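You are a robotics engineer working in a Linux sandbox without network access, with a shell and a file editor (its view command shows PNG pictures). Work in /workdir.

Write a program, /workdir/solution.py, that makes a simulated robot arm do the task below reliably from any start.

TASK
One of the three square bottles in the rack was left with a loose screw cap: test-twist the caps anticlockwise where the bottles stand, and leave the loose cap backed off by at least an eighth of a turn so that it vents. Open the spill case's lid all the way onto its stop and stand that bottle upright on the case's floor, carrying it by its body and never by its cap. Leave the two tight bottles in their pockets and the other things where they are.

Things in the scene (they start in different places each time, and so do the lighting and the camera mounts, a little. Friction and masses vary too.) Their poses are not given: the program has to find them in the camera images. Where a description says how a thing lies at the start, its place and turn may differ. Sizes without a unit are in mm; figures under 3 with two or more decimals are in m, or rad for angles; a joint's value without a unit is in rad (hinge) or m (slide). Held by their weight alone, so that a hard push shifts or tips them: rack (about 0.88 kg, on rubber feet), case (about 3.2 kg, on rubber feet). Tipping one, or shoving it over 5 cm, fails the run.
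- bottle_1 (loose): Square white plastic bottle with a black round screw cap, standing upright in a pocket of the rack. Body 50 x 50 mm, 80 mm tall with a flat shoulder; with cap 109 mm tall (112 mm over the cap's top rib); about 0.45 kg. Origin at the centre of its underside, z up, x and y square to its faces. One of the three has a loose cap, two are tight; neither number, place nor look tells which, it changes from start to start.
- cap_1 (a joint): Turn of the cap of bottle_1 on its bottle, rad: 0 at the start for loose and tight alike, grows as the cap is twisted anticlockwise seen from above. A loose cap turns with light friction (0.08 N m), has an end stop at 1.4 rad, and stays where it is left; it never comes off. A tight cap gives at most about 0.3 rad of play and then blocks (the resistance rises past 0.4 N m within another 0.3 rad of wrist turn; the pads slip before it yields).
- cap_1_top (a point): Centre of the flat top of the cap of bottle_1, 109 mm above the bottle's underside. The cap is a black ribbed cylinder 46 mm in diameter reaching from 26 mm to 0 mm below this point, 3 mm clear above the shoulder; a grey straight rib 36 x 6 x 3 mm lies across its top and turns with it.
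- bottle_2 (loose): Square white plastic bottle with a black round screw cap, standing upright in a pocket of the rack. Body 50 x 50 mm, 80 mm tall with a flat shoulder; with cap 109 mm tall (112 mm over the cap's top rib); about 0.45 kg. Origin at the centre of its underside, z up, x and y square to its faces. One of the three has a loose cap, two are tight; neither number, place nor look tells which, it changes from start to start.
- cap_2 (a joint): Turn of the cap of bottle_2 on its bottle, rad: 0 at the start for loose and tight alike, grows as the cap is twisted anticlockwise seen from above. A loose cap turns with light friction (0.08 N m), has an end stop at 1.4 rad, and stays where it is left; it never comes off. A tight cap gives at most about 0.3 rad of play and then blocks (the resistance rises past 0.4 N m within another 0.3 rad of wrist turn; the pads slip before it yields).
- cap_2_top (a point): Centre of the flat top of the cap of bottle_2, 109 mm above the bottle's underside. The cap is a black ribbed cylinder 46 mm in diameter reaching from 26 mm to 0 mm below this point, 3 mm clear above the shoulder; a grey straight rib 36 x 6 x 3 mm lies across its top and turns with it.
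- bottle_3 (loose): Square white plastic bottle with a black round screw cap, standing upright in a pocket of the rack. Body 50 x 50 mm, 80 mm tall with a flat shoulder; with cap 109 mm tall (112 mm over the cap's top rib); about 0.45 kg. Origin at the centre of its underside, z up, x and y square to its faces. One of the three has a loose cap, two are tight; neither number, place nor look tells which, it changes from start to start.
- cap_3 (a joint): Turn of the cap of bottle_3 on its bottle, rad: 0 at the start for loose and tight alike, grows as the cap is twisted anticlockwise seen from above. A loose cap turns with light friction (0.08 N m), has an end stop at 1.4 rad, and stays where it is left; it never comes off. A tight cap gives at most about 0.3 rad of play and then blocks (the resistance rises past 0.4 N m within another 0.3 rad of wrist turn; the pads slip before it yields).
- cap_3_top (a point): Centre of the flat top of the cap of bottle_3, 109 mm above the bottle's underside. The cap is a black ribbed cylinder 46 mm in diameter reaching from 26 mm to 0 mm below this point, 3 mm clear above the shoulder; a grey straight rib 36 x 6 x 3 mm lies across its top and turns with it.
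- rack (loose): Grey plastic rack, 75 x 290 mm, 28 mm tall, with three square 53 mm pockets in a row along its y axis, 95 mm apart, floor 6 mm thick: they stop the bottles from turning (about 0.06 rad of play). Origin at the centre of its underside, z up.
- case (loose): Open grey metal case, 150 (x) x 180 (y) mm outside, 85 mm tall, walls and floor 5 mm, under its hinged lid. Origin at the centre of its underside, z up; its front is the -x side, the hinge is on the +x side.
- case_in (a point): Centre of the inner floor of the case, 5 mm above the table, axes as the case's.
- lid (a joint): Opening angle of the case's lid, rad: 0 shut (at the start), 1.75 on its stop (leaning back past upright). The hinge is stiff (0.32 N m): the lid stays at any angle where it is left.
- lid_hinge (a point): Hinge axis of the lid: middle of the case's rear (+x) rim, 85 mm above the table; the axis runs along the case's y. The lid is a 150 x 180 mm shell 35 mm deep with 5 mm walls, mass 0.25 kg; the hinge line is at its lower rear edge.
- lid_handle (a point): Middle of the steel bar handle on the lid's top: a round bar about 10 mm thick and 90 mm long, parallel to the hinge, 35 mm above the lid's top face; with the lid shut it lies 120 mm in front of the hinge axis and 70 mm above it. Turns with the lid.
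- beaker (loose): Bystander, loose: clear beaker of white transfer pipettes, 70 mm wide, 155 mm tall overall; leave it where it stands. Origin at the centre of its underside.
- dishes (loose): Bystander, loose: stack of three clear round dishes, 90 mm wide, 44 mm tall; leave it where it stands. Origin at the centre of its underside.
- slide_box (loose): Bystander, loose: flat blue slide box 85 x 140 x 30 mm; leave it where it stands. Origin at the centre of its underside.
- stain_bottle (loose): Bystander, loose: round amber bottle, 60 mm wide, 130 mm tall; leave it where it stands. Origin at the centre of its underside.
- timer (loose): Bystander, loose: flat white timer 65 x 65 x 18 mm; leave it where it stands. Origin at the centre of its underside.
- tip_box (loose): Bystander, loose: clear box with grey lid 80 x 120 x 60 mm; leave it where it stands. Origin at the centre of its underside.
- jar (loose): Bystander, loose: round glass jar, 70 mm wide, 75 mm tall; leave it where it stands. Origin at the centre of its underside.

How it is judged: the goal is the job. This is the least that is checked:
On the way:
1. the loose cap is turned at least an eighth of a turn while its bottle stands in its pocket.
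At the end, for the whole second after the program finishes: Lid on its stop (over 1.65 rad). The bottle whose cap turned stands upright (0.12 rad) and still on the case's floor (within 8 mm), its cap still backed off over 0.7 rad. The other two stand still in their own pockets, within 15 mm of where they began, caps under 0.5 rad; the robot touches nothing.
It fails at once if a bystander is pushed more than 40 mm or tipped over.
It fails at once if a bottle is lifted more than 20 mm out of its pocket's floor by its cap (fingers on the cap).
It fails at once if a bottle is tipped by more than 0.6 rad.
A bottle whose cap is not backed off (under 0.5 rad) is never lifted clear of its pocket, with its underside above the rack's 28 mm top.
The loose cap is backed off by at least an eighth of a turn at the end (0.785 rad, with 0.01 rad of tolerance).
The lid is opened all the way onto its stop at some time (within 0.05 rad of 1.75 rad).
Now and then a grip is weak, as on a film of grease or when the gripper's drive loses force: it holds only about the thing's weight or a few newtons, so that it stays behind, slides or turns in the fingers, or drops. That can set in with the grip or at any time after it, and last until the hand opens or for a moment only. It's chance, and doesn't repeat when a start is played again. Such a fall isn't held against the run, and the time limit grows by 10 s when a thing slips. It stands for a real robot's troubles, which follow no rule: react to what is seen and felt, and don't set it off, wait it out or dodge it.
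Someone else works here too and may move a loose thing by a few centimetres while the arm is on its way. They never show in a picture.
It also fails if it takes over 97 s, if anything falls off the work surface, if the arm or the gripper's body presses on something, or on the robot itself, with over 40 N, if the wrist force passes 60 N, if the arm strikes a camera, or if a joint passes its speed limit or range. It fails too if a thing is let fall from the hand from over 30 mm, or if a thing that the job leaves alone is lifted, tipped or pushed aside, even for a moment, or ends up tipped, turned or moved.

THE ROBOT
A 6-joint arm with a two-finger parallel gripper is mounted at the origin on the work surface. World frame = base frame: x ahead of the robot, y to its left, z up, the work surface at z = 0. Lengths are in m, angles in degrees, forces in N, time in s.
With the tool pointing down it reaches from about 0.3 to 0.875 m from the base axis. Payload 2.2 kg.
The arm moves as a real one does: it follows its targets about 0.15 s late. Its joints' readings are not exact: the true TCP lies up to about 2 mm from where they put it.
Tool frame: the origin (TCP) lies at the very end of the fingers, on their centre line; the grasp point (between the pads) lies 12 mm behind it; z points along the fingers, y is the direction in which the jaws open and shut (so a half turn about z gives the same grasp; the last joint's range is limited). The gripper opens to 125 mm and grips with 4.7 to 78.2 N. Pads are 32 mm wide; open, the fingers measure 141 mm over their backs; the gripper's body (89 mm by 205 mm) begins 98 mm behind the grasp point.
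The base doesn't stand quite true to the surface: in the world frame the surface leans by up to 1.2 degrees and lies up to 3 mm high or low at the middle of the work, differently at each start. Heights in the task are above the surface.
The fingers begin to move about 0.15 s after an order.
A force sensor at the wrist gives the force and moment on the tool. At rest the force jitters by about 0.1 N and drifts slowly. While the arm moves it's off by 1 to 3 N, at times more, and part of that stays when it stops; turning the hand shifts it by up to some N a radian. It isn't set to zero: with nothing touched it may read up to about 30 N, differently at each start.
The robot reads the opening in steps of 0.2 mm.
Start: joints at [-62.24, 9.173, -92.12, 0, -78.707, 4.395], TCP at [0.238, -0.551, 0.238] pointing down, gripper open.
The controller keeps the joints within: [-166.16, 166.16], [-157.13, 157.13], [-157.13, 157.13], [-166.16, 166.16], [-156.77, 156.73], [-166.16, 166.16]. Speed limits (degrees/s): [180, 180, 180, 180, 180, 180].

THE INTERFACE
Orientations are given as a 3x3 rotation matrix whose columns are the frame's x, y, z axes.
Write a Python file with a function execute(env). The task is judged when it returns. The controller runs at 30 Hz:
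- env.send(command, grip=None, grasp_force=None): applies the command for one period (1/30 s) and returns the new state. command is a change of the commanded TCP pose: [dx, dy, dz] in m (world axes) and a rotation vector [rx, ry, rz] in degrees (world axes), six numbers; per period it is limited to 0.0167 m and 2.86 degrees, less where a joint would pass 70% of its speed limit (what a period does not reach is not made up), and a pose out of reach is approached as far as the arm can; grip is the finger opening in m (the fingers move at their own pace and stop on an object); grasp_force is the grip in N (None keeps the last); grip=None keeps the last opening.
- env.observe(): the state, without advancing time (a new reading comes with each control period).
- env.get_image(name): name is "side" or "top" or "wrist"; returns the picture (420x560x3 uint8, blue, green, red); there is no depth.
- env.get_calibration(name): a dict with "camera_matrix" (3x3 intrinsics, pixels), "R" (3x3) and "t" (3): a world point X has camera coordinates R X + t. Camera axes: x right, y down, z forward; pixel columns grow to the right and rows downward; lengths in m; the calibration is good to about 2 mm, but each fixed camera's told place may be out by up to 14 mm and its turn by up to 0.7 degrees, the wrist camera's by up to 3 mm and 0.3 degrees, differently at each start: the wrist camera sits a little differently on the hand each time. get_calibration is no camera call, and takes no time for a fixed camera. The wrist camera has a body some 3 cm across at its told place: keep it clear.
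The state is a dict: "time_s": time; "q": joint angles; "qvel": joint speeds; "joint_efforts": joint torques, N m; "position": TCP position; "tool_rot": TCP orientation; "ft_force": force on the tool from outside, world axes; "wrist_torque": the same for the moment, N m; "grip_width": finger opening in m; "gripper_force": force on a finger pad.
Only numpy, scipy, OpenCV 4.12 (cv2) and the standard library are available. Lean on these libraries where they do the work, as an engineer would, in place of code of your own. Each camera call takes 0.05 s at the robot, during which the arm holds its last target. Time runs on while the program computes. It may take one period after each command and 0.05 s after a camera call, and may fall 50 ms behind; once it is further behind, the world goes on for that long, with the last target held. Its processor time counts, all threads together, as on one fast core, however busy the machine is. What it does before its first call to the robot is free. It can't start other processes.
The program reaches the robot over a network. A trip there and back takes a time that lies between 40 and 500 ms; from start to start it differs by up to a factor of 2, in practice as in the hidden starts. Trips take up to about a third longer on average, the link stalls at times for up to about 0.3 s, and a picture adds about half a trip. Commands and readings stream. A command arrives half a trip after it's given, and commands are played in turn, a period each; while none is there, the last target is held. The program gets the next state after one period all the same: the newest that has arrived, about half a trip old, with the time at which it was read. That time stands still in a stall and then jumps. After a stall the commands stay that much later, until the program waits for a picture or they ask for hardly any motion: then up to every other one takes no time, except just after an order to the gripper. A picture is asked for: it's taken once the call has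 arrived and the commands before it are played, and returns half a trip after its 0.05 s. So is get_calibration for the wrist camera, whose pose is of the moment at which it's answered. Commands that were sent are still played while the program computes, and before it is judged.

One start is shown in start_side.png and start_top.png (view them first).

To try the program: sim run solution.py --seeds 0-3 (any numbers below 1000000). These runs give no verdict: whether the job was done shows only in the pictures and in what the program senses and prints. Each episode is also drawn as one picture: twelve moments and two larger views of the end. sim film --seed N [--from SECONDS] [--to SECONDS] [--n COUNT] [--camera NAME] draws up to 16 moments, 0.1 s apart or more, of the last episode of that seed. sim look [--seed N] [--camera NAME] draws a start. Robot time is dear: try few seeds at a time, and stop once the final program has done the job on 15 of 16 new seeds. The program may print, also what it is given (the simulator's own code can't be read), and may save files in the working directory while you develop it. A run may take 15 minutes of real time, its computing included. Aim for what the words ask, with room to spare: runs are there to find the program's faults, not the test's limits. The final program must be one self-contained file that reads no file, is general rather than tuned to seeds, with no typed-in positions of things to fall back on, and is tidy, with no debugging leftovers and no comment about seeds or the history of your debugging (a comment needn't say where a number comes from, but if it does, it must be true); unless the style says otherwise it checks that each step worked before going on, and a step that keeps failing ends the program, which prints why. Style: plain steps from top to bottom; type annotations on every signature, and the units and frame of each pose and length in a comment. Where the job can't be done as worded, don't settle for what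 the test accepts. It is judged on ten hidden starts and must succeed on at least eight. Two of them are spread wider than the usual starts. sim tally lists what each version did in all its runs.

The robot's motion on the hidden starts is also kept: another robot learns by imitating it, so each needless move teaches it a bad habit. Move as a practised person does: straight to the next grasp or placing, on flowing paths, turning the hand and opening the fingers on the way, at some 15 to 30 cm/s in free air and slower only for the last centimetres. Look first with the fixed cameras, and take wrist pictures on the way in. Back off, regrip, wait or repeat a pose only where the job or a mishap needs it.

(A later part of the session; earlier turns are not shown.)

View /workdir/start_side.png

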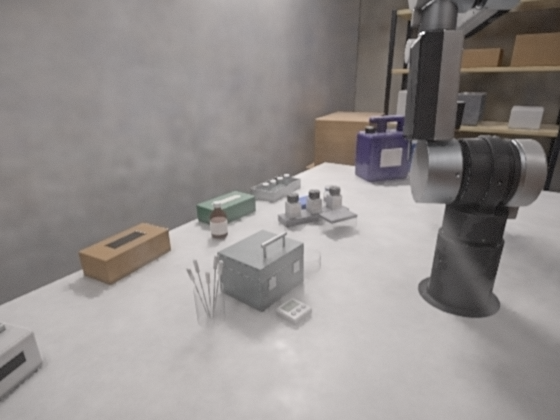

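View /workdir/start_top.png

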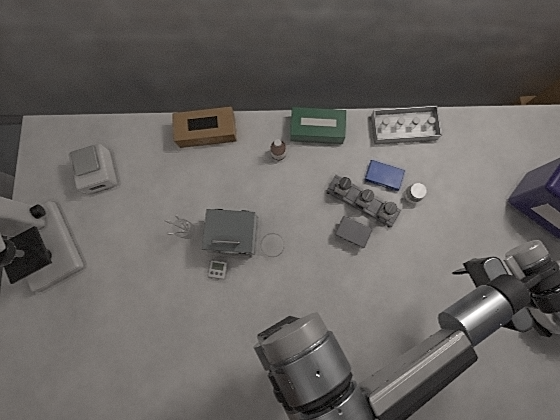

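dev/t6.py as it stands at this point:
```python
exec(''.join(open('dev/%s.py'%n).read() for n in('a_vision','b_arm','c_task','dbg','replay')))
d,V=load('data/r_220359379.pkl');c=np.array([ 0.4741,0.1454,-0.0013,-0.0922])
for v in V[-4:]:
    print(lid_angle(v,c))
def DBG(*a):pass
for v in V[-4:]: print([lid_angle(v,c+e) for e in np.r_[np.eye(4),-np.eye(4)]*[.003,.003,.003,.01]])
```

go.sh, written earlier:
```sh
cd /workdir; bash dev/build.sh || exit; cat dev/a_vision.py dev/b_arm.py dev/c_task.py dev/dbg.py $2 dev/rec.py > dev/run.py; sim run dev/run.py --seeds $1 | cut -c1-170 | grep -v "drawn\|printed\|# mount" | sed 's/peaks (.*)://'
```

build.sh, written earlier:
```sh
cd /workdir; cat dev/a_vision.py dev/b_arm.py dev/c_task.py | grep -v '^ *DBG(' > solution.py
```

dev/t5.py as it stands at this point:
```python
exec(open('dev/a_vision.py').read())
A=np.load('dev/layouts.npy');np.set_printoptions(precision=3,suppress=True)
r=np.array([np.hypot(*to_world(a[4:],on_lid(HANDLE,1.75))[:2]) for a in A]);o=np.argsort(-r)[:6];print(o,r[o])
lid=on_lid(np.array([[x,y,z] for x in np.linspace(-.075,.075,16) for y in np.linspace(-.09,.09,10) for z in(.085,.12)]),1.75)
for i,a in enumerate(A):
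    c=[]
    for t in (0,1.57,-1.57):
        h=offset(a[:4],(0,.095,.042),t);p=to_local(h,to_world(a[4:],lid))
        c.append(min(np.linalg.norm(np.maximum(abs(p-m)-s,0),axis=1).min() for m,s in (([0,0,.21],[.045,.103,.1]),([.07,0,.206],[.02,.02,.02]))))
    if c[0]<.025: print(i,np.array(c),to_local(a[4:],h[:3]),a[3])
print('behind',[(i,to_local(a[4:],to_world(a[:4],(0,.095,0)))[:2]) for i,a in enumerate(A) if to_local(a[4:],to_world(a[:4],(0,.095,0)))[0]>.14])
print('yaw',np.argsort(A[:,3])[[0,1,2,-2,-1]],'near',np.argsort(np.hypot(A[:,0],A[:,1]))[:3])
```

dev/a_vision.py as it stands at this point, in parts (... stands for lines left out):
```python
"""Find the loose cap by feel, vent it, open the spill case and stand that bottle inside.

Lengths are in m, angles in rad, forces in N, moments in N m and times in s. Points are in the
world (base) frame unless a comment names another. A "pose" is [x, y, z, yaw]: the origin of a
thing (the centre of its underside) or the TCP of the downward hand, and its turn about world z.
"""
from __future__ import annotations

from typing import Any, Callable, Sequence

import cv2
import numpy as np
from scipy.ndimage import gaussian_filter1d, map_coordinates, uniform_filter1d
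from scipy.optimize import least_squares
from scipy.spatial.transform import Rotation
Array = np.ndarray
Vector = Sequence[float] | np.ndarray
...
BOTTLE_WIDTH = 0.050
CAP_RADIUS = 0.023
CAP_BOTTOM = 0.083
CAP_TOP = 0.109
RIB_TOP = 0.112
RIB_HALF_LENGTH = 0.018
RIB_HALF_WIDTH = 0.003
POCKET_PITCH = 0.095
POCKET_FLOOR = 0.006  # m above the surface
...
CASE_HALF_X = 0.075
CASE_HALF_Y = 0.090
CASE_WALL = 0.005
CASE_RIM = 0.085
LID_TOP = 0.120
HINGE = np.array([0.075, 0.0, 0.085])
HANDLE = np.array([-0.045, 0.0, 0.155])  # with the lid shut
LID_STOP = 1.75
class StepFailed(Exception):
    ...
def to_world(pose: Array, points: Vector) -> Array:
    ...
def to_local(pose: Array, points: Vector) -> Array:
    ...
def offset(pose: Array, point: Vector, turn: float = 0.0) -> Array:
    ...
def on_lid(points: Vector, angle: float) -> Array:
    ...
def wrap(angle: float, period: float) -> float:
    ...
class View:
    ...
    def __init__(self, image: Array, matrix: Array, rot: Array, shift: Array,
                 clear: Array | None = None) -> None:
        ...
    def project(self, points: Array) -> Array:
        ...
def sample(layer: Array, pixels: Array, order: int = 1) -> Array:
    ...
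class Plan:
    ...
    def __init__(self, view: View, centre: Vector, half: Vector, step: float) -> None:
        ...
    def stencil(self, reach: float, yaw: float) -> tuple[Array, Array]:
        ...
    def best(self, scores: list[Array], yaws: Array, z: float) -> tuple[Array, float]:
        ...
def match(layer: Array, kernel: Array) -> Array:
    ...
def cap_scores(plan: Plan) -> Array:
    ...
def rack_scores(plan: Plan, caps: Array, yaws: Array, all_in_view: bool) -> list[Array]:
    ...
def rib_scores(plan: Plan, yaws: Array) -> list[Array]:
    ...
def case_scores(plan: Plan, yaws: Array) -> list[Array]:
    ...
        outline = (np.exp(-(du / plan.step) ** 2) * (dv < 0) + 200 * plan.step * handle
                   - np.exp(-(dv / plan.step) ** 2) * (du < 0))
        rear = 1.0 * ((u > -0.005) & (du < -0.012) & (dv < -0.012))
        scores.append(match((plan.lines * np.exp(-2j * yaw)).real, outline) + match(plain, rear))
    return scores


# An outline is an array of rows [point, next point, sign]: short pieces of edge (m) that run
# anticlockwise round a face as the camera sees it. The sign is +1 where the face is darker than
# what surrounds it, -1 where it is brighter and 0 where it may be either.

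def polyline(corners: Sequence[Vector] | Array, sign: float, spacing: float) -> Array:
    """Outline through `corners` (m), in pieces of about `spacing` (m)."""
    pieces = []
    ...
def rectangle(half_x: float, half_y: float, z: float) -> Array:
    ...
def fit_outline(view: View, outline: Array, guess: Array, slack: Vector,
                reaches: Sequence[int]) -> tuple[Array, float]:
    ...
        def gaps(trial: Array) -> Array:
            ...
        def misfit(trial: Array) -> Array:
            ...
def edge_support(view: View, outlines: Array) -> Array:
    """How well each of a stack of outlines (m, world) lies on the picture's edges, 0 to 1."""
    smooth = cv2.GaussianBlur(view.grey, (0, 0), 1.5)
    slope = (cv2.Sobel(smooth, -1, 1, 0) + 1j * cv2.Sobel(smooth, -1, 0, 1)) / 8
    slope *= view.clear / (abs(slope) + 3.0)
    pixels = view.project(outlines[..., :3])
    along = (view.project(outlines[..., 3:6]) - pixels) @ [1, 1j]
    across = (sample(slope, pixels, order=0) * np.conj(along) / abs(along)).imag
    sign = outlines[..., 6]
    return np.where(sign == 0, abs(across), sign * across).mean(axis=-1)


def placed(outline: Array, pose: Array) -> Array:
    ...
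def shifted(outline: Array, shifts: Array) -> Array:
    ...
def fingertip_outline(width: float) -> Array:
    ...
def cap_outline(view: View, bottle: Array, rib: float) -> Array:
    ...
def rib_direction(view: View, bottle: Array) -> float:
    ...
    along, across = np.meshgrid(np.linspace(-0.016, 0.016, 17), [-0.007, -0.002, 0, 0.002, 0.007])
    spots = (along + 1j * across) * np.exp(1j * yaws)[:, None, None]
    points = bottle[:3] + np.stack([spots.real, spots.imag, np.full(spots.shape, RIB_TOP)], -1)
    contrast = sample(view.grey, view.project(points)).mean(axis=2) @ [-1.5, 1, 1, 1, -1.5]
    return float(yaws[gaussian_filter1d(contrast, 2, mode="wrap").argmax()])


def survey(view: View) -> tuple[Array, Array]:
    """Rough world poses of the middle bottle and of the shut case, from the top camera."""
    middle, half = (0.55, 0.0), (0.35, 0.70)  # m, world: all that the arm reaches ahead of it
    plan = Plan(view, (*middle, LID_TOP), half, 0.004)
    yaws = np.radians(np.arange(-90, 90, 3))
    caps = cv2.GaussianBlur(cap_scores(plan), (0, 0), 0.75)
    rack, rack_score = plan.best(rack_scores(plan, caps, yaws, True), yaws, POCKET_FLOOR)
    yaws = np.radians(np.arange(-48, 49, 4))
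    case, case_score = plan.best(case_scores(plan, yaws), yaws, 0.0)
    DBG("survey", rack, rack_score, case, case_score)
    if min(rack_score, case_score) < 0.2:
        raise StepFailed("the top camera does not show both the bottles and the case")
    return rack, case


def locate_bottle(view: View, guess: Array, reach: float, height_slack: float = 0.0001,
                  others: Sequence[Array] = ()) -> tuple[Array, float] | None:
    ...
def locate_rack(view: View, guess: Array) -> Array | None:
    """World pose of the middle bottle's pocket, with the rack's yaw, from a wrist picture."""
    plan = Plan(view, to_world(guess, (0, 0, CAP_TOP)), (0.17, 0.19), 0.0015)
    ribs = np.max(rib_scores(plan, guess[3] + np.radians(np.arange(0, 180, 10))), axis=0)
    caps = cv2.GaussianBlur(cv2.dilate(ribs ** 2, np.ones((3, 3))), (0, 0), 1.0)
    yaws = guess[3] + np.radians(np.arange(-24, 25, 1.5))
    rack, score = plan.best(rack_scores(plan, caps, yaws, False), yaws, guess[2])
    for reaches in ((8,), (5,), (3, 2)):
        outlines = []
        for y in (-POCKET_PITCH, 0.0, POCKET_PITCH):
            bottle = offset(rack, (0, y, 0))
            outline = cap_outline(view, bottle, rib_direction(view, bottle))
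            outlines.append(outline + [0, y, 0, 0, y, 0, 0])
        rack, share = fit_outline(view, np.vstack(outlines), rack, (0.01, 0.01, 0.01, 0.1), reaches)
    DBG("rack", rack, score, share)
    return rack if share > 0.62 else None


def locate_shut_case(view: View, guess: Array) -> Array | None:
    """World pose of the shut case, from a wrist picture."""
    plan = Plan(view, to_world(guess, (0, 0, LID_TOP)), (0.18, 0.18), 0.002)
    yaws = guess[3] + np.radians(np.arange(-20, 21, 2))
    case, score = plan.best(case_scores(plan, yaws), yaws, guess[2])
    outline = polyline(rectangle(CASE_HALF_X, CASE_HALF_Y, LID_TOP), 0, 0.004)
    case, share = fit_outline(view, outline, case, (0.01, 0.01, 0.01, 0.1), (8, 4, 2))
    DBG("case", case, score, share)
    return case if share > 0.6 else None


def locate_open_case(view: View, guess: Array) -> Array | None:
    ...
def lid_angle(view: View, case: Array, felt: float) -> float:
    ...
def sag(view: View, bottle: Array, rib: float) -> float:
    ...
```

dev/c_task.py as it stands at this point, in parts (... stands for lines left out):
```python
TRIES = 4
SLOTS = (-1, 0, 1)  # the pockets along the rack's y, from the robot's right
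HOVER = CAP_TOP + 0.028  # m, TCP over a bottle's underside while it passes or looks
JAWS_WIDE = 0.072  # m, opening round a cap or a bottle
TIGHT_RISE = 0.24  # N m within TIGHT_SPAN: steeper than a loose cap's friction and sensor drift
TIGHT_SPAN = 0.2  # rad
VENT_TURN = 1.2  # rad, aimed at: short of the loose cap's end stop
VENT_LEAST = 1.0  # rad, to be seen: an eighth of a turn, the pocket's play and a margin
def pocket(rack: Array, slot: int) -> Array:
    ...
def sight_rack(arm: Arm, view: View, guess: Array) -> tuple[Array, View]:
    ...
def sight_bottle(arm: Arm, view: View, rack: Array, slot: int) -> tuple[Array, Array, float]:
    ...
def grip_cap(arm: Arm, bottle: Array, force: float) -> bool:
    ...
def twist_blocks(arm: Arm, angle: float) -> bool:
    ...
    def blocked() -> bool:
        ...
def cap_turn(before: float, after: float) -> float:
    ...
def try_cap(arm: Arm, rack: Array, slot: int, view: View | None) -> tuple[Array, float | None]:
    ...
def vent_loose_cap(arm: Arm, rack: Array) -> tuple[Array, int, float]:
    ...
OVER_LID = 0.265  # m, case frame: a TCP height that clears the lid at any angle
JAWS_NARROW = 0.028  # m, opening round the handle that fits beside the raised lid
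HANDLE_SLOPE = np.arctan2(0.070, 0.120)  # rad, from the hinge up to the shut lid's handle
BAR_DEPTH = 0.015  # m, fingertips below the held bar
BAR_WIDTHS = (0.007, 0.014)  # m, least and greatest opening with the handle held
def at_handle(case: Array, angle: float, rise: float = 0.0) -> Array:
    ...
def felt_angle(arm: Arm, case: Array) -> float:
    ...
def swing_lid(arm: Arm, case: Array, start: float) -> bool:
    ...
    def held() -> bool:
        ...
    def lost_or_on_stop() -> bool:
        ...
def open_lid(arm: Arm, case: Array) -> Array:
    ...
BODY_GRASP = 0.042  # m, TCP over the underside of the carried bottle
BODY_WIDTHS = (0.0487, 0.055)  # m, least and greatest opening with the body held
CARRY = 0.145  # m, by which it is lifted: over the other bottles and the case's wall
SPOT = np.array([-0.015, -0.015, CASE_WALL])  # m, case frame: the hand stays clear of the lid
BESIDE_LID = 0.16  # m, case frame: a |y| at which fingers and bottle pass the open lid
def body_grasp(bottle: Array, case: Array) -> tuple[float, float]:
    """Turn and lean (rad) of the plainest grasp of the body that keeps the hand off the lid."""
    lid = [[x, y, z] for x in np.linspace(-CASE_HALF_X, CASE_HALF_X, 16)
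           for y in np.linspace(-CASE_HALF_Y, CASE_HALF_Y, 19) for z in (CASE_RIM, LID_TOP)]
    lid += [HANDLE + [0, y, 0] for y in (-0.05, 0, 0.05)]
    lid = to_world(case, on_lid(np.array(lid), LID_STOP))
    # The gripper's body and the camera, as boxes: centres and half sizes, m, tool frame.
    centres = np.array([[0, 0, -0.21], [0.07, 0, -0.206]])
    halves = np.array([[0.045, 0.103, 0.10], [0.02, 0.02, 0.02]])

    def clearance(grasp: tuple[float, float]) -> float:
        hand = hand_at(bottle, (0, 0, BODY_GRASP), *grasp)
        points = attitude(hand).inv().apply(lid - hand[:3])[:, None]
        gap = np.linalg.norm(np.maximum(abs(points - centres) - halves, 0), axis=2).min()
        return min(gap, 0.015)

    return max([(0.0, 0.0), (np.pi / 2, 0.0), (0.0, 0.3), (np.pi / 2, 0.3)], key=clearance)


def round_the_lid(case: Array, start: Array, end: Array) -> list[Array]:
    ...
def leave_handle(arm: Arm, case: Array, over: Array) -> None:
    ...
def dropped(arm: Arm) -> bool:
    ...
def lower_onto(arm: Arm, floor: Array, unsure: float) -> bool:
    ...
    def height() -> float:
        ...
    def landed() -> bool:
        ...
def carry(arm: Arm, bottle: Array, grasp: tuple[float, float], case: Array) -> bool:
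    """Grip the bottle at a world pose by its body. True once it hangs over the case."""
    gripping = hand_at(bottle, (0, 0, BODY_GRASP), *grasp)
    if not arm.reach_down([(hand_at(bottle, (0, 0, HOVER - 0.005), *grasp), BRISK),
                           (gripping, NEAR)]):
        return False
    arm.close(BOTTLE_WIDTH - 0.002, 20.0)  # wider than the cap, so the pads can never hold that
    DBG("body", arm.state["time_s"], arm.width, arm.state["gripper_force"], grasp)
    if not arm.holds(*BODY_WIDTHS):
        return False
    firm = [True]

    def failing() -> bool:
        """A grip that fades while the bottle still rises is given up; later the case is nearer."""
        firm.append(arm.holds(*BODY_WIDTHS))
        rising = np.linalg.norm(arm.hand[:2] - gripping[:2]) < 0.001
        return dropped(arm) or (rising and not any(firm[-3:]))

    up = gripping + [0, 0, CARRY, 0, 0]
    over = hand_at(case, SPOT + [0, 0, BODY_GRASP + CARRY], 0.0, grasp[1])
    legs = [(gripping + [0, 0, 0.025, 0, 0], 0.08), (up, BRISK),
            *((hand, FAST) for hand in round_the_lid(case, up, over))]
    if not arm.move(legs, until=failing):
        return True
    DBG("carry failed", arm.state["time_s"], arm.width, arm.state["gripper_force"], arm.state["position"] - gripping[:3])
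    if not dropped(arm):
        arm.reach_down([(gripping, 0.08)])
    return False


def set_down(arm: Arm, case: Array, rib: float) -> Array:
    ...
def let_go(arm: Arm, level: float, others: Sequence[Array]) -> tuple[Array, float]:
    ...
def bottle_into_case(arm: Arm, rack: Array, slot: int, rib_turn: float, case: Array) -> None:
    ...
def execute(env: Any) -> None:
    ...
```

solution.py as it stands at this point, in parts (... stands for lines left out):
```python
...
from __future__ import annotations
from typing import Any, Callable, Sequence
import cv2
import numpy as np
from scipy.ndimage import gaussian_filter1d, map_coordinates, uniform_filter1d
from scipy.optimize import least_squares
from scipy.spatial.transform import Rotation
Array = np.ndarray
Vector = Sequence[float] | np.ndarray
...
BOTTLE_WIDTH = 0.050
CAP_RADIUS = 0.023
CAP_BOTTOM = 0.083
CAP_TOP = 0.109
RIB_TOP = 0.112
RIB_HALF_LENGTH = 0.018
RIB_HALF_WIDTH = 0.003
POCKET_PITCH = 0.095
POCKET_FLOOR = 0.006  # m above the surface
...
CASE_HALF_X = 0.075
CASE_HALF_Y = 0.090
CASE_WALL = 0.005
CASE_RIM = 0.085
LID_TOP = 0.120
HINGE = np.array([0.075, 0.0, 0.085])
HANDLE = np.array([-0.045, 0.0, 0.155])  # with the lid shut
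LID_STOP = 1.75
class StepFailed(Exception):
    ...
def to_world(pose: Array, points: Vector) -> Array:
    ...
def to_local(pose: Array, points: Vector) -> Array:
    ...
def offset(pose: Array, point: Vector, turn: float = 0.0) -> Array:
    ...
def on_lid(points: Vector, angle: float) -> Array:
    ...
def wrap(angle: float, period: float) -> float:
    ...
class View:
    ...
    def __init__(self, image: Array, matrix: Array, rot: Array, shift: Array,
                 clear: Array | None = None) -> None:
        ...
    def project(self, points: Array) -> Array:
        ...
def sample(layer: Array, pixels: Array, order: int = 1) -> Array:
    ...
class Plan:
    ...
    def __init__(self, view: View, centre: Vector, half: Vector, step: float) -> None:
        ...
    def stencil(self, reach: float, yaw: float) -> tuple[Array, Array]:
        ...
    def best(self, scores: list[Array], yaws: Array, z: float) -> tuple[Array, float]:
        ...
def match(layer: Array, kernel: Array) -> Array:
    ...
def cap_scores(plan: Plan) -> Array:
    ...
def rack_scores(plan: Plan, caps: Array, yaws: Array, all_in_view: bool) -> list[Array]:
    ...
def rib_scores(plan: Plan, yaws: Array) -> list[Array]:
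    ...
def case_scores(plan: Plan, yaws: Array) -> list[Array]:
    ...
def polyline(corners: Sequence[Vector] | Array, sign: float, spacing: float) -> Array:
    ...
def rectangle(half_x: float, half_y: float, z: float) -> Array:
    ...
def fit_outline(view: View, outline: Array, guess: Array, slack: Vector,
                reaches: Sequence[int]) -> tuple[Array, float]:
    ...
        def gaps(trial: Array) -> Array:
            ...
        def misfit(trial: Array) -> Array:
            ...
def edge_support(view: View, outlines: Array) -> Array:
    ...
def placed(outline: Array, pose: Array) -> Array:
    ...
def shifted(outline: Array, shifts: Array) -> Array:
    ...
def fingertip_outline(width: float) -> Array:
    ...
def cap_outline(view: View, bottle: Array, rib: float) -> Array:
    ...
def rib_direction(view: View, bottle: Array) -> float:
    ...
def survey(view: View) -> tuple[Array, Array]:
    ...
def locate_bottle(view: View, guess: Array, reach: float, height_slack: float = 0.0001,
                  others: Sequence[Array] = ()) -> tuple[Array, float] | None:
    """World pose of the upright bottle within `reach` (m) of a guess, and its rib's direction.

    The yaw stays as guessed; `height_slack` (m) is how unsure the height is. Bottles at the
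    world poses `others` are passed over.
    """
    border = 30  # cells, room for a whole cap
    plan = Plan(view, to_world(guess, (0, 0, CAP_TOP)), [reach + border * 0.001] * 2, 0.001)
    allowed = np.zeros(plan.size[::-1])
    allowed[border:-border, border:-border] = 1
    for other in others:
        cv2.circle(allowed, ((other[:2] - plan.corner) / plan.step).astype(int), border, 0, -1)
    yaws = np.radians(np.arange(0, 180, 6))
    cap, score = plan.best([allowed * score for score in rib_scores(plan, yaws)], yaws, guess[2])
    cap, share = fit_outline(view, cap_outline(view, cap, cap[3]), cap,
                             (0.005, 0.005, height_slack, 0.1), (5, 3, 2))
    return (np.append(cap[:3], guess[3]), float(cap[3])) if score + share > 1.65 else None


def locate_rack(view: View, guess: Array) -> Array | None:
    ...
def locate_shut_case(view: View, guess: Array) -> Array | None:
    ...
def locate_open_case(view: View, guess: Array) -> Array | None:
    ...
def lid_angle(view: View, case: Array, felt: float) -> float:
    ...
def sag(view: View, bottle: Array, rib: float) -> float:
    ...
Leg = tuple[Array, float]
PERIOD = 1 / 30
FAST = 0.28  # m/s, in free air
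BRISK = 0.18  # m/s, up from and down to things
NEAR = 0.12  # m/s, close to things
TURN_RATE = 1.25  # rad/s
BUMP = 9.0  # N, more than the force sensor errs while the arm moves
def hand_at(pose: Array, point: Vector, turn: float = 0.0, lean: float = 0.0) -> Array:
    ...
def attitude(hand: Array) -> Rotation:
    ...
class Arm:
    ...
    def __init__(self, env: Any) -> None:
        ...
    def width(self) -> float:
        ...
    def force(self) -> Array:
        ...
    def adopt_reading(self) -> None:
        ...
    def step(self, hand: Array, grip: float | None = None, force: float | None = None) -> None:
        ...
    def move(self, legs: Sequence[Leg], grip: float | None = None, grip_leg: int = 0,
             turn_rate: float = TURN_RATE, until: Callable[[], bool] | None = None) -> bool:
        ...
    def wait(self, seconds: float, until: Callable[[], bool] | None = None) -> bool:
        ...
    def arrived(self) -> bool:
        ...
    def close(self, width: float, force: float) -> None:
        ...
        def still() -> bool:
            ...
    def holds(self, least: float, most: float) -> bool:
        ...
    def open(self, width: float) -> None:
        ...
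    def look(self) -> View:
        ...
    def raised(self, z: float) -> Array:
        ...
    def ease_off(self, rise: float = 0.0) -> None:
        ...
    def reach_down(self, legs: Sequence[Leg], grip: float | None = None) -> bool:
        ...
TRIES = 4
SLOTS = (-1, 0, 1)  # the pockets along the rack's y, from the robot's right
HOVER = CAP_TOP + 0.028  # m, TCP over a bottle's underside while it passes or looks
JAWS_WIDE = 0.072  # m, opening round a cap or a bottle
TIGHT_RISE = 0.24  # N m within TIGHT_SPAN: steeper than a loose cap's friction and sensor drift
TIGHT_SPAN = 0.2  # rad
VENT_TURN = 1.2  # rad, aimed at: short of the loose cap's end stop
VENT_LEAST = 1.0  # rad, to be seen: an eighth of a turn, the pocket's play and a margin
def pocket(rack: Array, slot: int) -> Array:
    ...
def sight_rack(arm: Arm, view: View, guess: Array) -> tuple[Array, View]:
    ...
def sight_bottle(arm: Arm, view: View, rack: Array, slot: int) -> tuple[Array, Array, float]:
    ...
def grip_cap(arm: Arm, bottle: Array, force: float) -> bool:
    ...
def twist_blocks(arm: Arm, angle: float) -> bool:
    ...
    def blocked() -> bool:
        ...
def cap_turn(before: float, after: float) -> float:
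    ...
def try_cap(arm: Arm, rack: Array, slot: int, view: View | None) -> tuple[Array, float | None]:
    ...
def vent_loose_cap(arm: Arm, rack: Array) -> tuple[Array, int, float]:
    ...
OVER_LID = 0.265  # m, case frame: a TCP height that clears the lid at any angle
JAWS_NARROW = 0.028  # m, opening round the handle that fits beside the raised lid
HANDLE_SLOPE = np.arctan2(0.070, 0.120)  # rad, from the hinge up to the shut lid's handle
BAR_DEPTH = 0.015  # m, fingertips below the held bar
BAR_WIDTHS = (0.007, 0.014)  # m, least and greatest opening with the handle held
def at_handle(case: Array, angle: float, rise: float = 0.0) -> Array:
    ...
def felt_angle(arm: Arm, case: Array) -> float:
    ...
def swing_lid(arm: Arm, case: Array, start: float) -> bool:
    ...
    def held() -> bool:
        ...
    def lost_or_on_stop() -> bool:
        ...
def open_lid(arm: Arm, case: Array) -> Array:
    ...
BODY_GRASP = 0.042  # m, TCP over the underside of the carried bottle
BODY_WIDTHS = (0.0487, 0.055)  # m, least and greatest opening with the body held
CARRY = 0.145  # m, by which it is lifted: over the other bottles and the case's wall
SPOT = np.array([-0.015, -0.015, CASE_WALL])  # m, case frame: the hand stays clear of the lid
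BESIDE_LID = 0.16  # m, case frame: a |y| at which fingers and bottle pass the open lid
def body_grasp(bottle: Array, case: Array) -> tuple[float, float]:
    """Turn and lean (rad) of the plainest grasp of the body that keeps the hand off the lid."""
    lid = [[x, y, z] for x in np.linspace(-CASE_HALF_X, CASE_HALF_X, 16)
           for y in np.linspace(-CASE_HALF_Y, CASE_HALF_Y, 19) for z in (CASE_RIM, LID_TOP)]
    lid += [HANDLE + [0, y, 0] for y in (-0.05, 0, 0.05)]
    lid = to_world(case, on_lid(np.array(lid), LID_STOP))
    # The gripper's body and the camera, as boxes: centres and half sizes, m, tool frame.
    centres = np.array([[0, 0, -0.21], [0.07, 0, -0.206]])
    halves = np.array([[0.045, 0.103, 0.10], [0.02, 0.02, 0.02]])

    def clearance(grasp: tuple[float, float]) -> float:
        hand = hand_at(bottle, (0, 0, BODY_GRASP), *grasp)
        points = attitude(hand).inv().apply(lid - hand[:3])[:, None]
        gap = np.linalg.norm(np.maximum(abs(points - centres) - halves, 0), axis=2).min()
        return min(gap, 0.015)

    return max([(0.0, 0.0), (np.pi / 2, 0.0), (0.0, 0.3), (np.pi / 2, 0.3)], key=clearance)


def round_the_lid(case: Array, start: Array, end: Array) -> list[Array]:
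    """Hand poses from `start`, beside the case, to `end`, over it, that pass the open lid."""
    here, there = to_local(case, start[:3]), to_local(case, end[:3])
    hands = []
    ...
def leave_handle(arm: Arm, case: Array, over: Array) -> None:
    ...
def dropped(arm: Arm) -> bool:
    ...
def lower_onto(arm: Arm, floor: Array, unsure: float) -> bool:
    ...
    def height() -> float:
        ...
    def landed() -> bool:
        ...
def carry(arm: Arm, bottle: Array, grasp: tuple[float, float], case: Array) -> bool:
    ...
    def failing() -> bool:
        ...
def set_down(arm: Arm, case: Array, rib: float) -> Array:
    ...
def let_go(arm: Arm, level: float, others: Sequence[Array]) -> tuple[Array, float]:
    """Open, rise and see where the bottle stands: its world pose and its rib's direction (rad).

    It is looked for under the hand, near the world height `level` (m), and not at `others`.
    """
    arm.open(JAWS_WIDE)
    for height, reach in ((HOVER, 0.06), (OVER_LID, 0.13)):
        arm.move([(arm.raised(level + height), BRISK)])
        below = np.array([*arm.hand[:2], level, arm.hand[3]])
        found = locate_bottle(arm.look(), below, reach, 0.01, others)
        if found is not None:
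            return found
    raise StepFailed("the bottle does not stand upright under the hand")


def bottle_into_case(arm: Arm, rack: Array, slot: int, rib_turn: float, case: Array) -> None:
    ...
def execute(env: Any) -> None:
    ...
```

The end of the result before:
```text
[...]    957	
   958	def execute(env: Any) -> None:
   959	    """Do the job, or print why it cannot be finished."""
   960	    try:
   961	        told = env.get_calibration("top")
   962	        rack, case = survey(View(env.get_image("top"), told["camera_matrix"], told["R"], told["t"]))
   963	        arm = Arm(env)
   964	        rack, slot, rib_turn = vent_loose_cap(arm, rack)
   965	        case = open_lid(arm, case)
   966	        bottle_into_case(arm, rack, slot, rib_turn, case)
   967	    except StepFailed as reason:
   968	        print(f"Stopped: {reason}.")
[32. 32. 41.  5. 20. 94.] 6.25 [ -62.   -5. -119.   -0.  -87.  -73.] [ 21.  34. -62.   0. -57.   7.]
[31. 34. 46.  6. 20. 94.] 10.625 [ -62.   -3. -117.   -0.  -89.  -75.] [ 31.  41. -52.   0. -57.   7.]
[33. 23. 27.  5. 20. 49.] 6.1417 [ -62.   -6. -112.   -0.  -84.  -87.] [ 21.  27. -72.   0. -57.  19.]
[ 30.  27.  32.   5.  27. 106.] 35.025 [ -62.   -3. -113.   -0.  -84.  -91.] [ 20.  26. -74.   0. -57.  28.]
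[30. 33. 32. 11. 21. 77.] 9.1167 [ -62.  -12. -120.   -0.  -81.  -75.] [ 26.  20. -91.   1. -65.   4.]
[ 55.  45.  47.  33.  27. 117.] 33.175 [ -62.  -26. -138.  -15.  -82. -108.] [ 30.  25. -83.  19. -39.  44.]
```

```bash
cd /workdir; python3 - <<'E'
s=open('dev/a_vision.py').read()
s=s.replace("    rack, score = plan.best(rack_scores(plan, caps, yaws, False)","    rack, _ = plan.best(rack_scores(plan, caps, yaws, all_in_view=False)").replace('DBG("rack", rack, score,','DBG("rack", rack, _,')
s=s.replace("    case, score = plan.best","    case, _ = plan.best").replace('DBG("case", case, score,','DBG("case", case, _,')
s=s.replace("    rack, rack_score = plan.best(rack_scores(plan, caps, yaws, True), yaws, POCKET_FLOOR)","    rows = rack_scores(plan, caps, yaws, all_in_view=True)\n    rack, rack_score = plan.best(rows, yaws, POCKET_FLOOR)")
s=s.replace("edges, 0 to 1.","edges, at most 1.")
s=s.replace("# An outline is an array","# ---------------------------------------------------------------- outlines\n\n# An outline is an array")
s=s.replace("def survey(","# ---------------------------------------------------------------- finding things\n\ndef survey(")
s=s.replace("# m, world: all that the arm reaches ahead of it","# m, world: the surface ahead of the robot")
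s=s.replace("and its turn about world z.\n","and its turn about world z.\nThe rack's pose is that of a bottle in its middle pocket.\n")
open('dev/a_vision.py','w').write(s)
s=open('dev/c_task.py').read()
a=s.index('    """Turn and lean');b=s.index("        gap = np.linalg")
s=s[:a]+'''    """Turn and lean (rad) of the plainest grasp of the body that keeps the hand off the case."""
    rim = np.array([[x, y, CASE_RIM] for x in np.linspace(-CASE_HALF_X, CASE_HALF_X, 16)
                    for y in np.linspace(-CASE_HALF_Y, CASE_HALF_Y, 19)])  # m, case frame
    bar = HANDLE + np.linspace((0, -0.05, 0), (0, 0.05, 0), 11)
    lid = on_lid(np.vstack([rim, rim + [0, 0, LID_TOP - CASE_RIM], bar]), LID_STOP)
    obstacles = to_world(case, np.vstack([rim, lid]))
    # The gripper's body, the camera and the fingers as boxes: centres, half sizes; m, tool frame.
    centres = np.array([[0, 0, -0.21], [0.07, 0, -0.206], [0, 0, -0.055]])
    halves = np.array([[0.045, 0.103, 0.10], [0.02, 0.02, 0.02], [0.016, 0.044, 0.055]])

    def clearance(grasp: tuple[float, float]) -> float:
        hand = hand_at(bottle, (0, 0, BODY_GRASP), *grasp)
        points = attitude(hand).inv().apply(obstacles - hand[:3])[:, None]
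'''+s[b:]
s=s.replace("        return min(gap, 0.015)","        return min(gap, 0.015)  # m, more counts as no better")
s=s.replace("# wider than the cap, so the pads can never hold that","# stops wider than the cap, so as not to hold that")
open('dev/c_task.py','w').write(s)
E
cat > dev/faults2.py <<'E'

_c=carry;_k=[0]
def carry(arm,bottle,grasp,case):
    st=arm.step;y=bottle[1]+0.5*(case[1]-bottle[1])
    def step(h,g=None,f=None):
        if h[1]>y and _k[0]<8:
            _k[0]+=1;g=0.052 if _k[0]<7 else 0.048
        st(h,g,f)
    arm.step=step;r=_c(arm,bottle,grasp,case);del arm.step;return r
E
bash dev/go.sh 2,25 dev/faults2.py | grep -v "twist\|Cap "
cat > dev/t6.py <<'E'
exec(''.join(open('dev/%s.py'%n).read() for n in('a_vision','b_arm','c_task','dbg','replay')))
def DBG(*a):pass
for f in sorted(glob.glob('data/r_*'))[3:13]:
    d,V=load(f);c=d['cal']['top'][0][0];r,k=survey(View(d['pics'][0][1],c['camera_matrix'],c['R'],c['t']))
    k=locate_shut_case([v for v in V if v.state['position'][2]>.202][0],k)
    S=[l[3] for l in d['log']];i=[j for j,s in enumerate(S) if .0255<s['grip_width']<.029 and s['position'][2]>.165]
    F=np.array([S[j]['ft_force'] for j in i]);print(f,'leaving: pad force max',max(S[j]['gripper_force'] for j in i),'case moved',((locate_open_case(V[-1],k)-k)*1000).round(1))
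E
python3 dev/t6.py
```

```text
seed 2: stopped at 36.38 s: the force at the wrist passed 60 N (36.38 s, 1.46 s of it while the program computed)
   {'wrist_N': 60.15, 'joint_speed': 0.48}
     # survey [ 0.544  -0.184   0.006   0.2094] 1.156 [0.556  0.284  0.     0.1396] 0.6469
     # rack [ 0.5346 -0.1841  0.0045  0.1914] 1.5479 0.966
     # bottle [ 0.5527 -0.2774  0.0045  0.1869] 1.482 0.9691
     # bottle [ 0.5342 -0.1837  0.0045  0.193 ] 1.5259 0.9808
     # bottle [ 0.5161 -0.0907  0.0045  0.1896] 1.5578 0.9712
     # bottle [ 0.5167 -0.0913  0.0045  1.3715] 1.5453 0.9423
     # case [0.541  0.2794 0.004  0.1401] 0.5339 0.9928
     # swing 23.6 True 0.0108 1.7462 2.531 7.3486
    The lid is on its stop.
     # bottle [ 0.5162 -0.0909  0.0045  1.3822] 1.5289 0.9808
     # body 28.95 0.051 19.4799 (0.0, 0.0)
     # carry failed 31.5 0.0487 0.0 [0.0111 0.2641 0.1494]
     # bottle [0.4746 0.2848 0.0134 1.4253] 0.5086 0.618
     # bottle [0.4547 0.2883 0.0118 1.4443] 1.0665 0.6392
    The bottle did not come along: taking it again.
    LOG /workdir/data/r_220607905.pkl
seed 25: ran (32.12 s, 1.38 s of it while the program computed)
   {'wrist_N': 9.94, 'joint_speed': 0.45}
     # survey [ 0.588  -0.2     0.006   0.2094] 0.6792 [0.448  0.34   0.     0.1396] 0.5231
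     # rack [ 0.6063 -0.2024  0.0083  0.2072] 2.0016 0.9797
     # bottle [ 0.6258 -0.2954  0.0083  0.2103] 1.5668 0.9712
     # bottle [ 0.606  -0.2016  0.0083  0.2095] 1.5942 0.9712
     # bottle [ 0.6064 -0.2023  0.0083  1.3912] 1.4164 0.9615
     # case [ 0.4629  0.3468 -0.0001  0.1064] 0.4784 0.9932
     # swing 19.8833 True 0.0106 1.7595 2.1617 7.1527
    The lid is on its stop.
     # bottle [ 0.6063 -0.2018  0.0083  1.3947] 1.6224 0.9808
     # body 25.3917 0.0506 19.6101 (0.0, 0.0)
     # carry failed 28.125 0.0487 0.0 [-0.1036  0.3575  0.1463]
     # bottle [0.5237 0.2624 0.0034 0.1139] 0.7588 0.5962
     # bottle [0.5242 0.2626 0.0065 0.1059] 0.7975 0.5962
    Stopped: the bottle does not stand upright under the hand.
    LOG /workdir/data/r_220580419.pkl
2 run
data/r_218498183.pkl leaving: pad force max 1.6359410213772207 case moved [-0.5 -4.9  0.   2.7]
data/r_219352134.pkl leaving: pad force max 0.0 case moved [-0.8  1.9 -0.   2.9]
data/r_219362547.pkl leaving: pad force max 0.0 case moved [-0.9  1.8 -0.  -2.9]
data/r_219364499.pkl leaving: pad force max 0.0 case moved [  1.3   0.8  -0.  -10.2]
data/r_219672077.pkl leaving: pad force max 0.0 case moved [-0.4  0.7  0.  14.3]
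data/r_219673738.pkl leaving: pad force max 0.0 case moved [-0.8 -1.2  0.  11. ]
data/r_219680855.pkl leaving: pad force max 0.0 case moved [-0.5  0.9 -0.   2.3]
data/r_219684194.pkl leaving: pad force max 0.0 case moved [ 0.1  1.5  0.  -2.3]
data/r_219699600.pkl leaving: pad force max 0.0 case moved [ 1.3  1.7 -0.  16.3]
data/r_219706872.pkl leaving: pad force max 0.0 case moved [-0.7  1.2  0.   1.3]
```

```bash
cd /workdir; python3 - <<'E'
import pickle,cv2,numpy as np
g=lambda f,k:pickle.load(open(f'data/r_{f}.pkl','rb'))['pics'][k][1]
ims=[g(220607905,-2),g(220607905,-1),g(220580419,-2),g(220580419,-1)]
cv2.imwrite('m.png',np.vstack([np.hstack(ims[:2]),np.hstack(ims[2:])]))
E
sim film --seed 25 --from 27.8 --to 29 --n 8 --camera side
```

View /workdir/m.png

```text
picture: /workdir/pics/part_0_25.png
```

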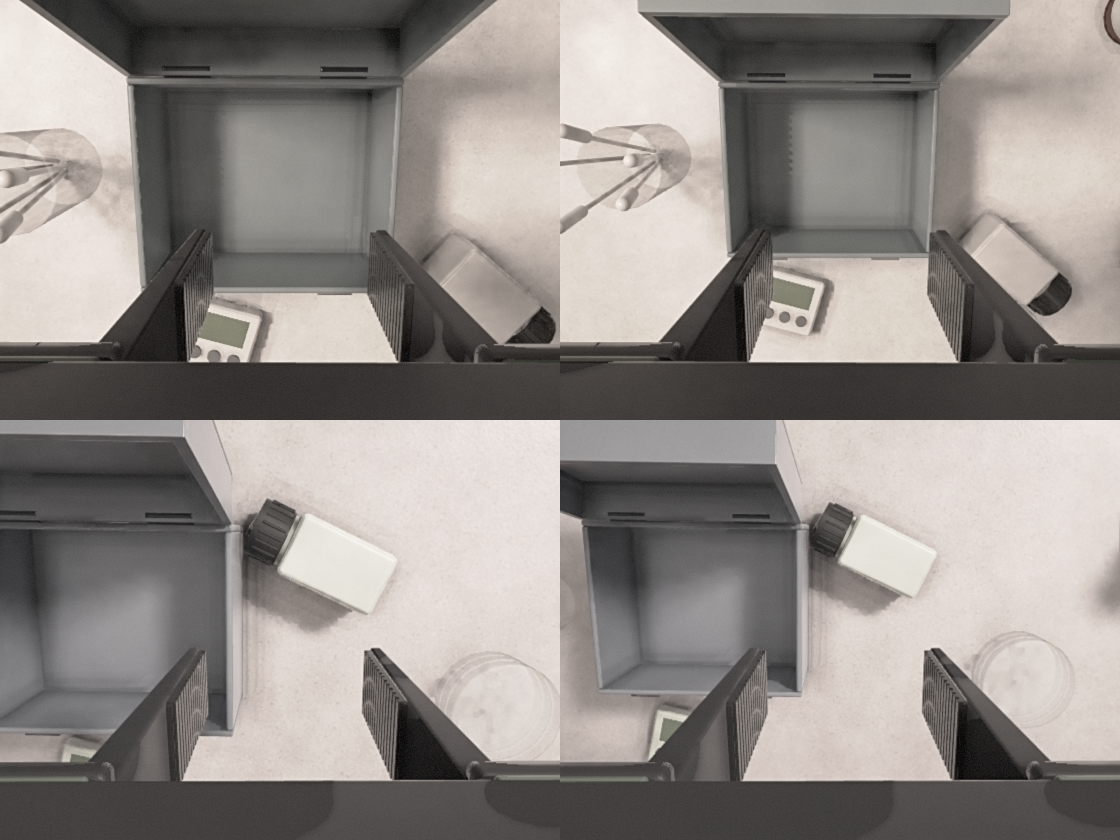

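```bash
cd /workdir; python3 - <<'E'
s=open('dev/a_vision.py').read()
s=s.replace("others: Sequence[Array] = ()) -> tuple","others: Sequence[Array] = (), least: float = 1.65) -> tuple")
s=s.replace("world poses `others` are passed over.","world poses `others` are passed over, and so is a match that scores under `least`.")
s=s.replace("score + share > 1.65","score + share > least")
open('dev/a_vision.py','w').write(s)
s=open('dev/c_task.py').read()
s=s.replace("below, reach, 0.01, others)","below, reach, 0.01, others, least=1.9)")
s=s.replace('''    return max([(0.0, 0.0), (np.pi / 2, 0.0), (0.0, 0.3), (np.pi / 2, 0.3)], key=clearance)
''','''    best = max(((turn, lean) for lean in (0.0, 0.3, 0.4) for turn in (0.0, np.pi / 2)),
               key=clearance)
    if clearance(best) < 0.002:
        raise StepFailed("there is no room for the hand between the bottle and the case")
    return best
''')
s=s.replace("the bottle does not stand upright under the hand","the bottle is not seen upright under the hand; it may have fallen over")
open('dev/c_task.py','w').write(s)
E
cat > dev/t6.py <<'E'
exec(''.join(open('dev/%s.py'%n).read() for n in('a_vision','b_arm','c_task','dbg','replay')))
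for f in (220607905,220580419):
    d,V=load(f'data/r_{f}.pkl')
    for v,r in zip(V[-2:],(.06,.13)): print(locate_bottle(v,np.r_[v.state['position'][:2],.007,0],r,.01,[np.zeros(4)],1.9))
A=np.load('dev/layouts.npy')
print([(i,s,body_grasp(pocket(a[:4],s),a[4:])) for i,a in enumerate(A) for s in (0,1) if any(body_grasp(pocket(a[:4],s),a[4:]))])
E
python3 dev/t6.py; bash dev/build.sh && awk 'length>100{print FNR}' solution.py && sim run solution.py --seeds 1000-1007 | sed 's/peaks (.*)://'
```

```text
 # mount [-0.0016  0.0014  0.0009  0.0033] 1.0
 # bottle [0.4725 0.2841 0.0089 1.4256] 0.5076 0.5889
None
 # bottle [0.4538 0.2881 0.0096 1.4469] 1.058 0.6289
None
 # mount [-0.0006 -0.0013  0.0003 -0.0026] 1.0
 # bottle [0.5239 0.2623 0.0044 0.1136] 0.7522 0.5962
None
 # bottle [0.5243 0.2626 0.0065 0.1088] 0.7911 0.6154
None
[(27, 1, (1.5707963267948966, 0.0)), (52, 1, (1.5707963267948966, 0.4)), (61, 1, (1.5707963267948966, 0.3)), (91, 1, (1.5707963267948966, 0.0))]
seed 1000: ran (34.43 s, 1.12 s of it while the program computed)
   {'wrist_N': 21.99, 'joint_speed': 0.49}
  printed:
    Cap 1 from the right is tight.
    Cap 2 from the right is loose: backed off by 1.20 rad.
    The lid is on its stop.
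    The bottle stands in the case.
seed 1001: ran (4.95 s, 0.86 s of it while the program computed)
   {'wrist_N': 2.37, 'joint_speed': 0.17}
  printed:
    The bottle is not where it was: finding the rack again.
    Stopped: the wrist camera does not find the bottle in its pocket.
seed 1002: ran (33.51 s, 0.99 s of it while the program computed)
   {'wrist_N': 13.55, 'joint_speed': 0.46}
  printed:
    Cap 1 from the right is tight.
    Cap 2 from the right is loose: backed off by 1.19 rad.
    The lid is on its stop.
    The bottle stands in the case.
seed 1003: ran (29.2 s, 1.02 s of it while the program computed)
   {'wrist_N': 15.56, 'joint_speed': 0.27}
  printed:
    Cap 1 from the right is loose: backed off by 1.18 rad.
    The lid is on its stop.
    The bottle stands in the case.
seed 1004: ran (34.17 s, 1.02 s of it while the program computed)
   {'wrist_N': 17.85, 'joint_speed': 0.47}
  printed:
    Cap 1 from the right is tight.
    Cap 2 from the right is loose: backed off by 1.15 rad.
    The lid is on its stop.
    The bottle stands in the case.
seed 1005: ran (35.45 s, 1.32 s of it while the program computed)
   {'wrist_N': 11.04, 'joint_speed': 0.48}
  printed:
    Cap 1 from the right is tight.
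    Cap 2 from the right is tight.
    Cap 3 from the right is loose: backed off by 1.20 rad.
    The lid is on its stop.
    The bottle stands in the case.
seed 1006: ran (34.59 s, 1.12 s of it while the program computed)
   {'wrist_N': 15.59, 'joint_speed': 0.47}
  printed:
    Cap 1 from the right is tight.
    Cap 2 from the right is loose: backed off by 1.19 rad.
    The lid is on its stop.
    The bottle stands in the case.
seed 1007: ran (31.32 s, 1.1 s of it while the program computed)
   {'wrist_N': 17.21, 'joint_speed': 0.48}
  printed:
    Cap 1 from the right is tight.
    Cap 2 from the right is loose: backed off by 1.18 rad.
    The lid is on its stop.
    The bottle stands in the case.
seed 1000 drawn, picture: /workdir/pics/film_37_1000.png
seed 1001 drawn, picture: /workdir/pics/film_37_1001.png
seed 1002 drawn, picture: /workdir/pics/film_37_1002.png
seed 1003 drawn, picture: /workdir/pics/film_37_1003.png
seed 1004 drawn, picture: /workdir/pics/film_37_1004.png
seed 1005 drawn, picture: /workdir/pics/film_37_1005.png
seed 1006 drawn, picture: /workdir/pics/film_37_1006.png
seed 1007 drawn, picture: /workdir/pics/film_37_1007.png
8 run
```

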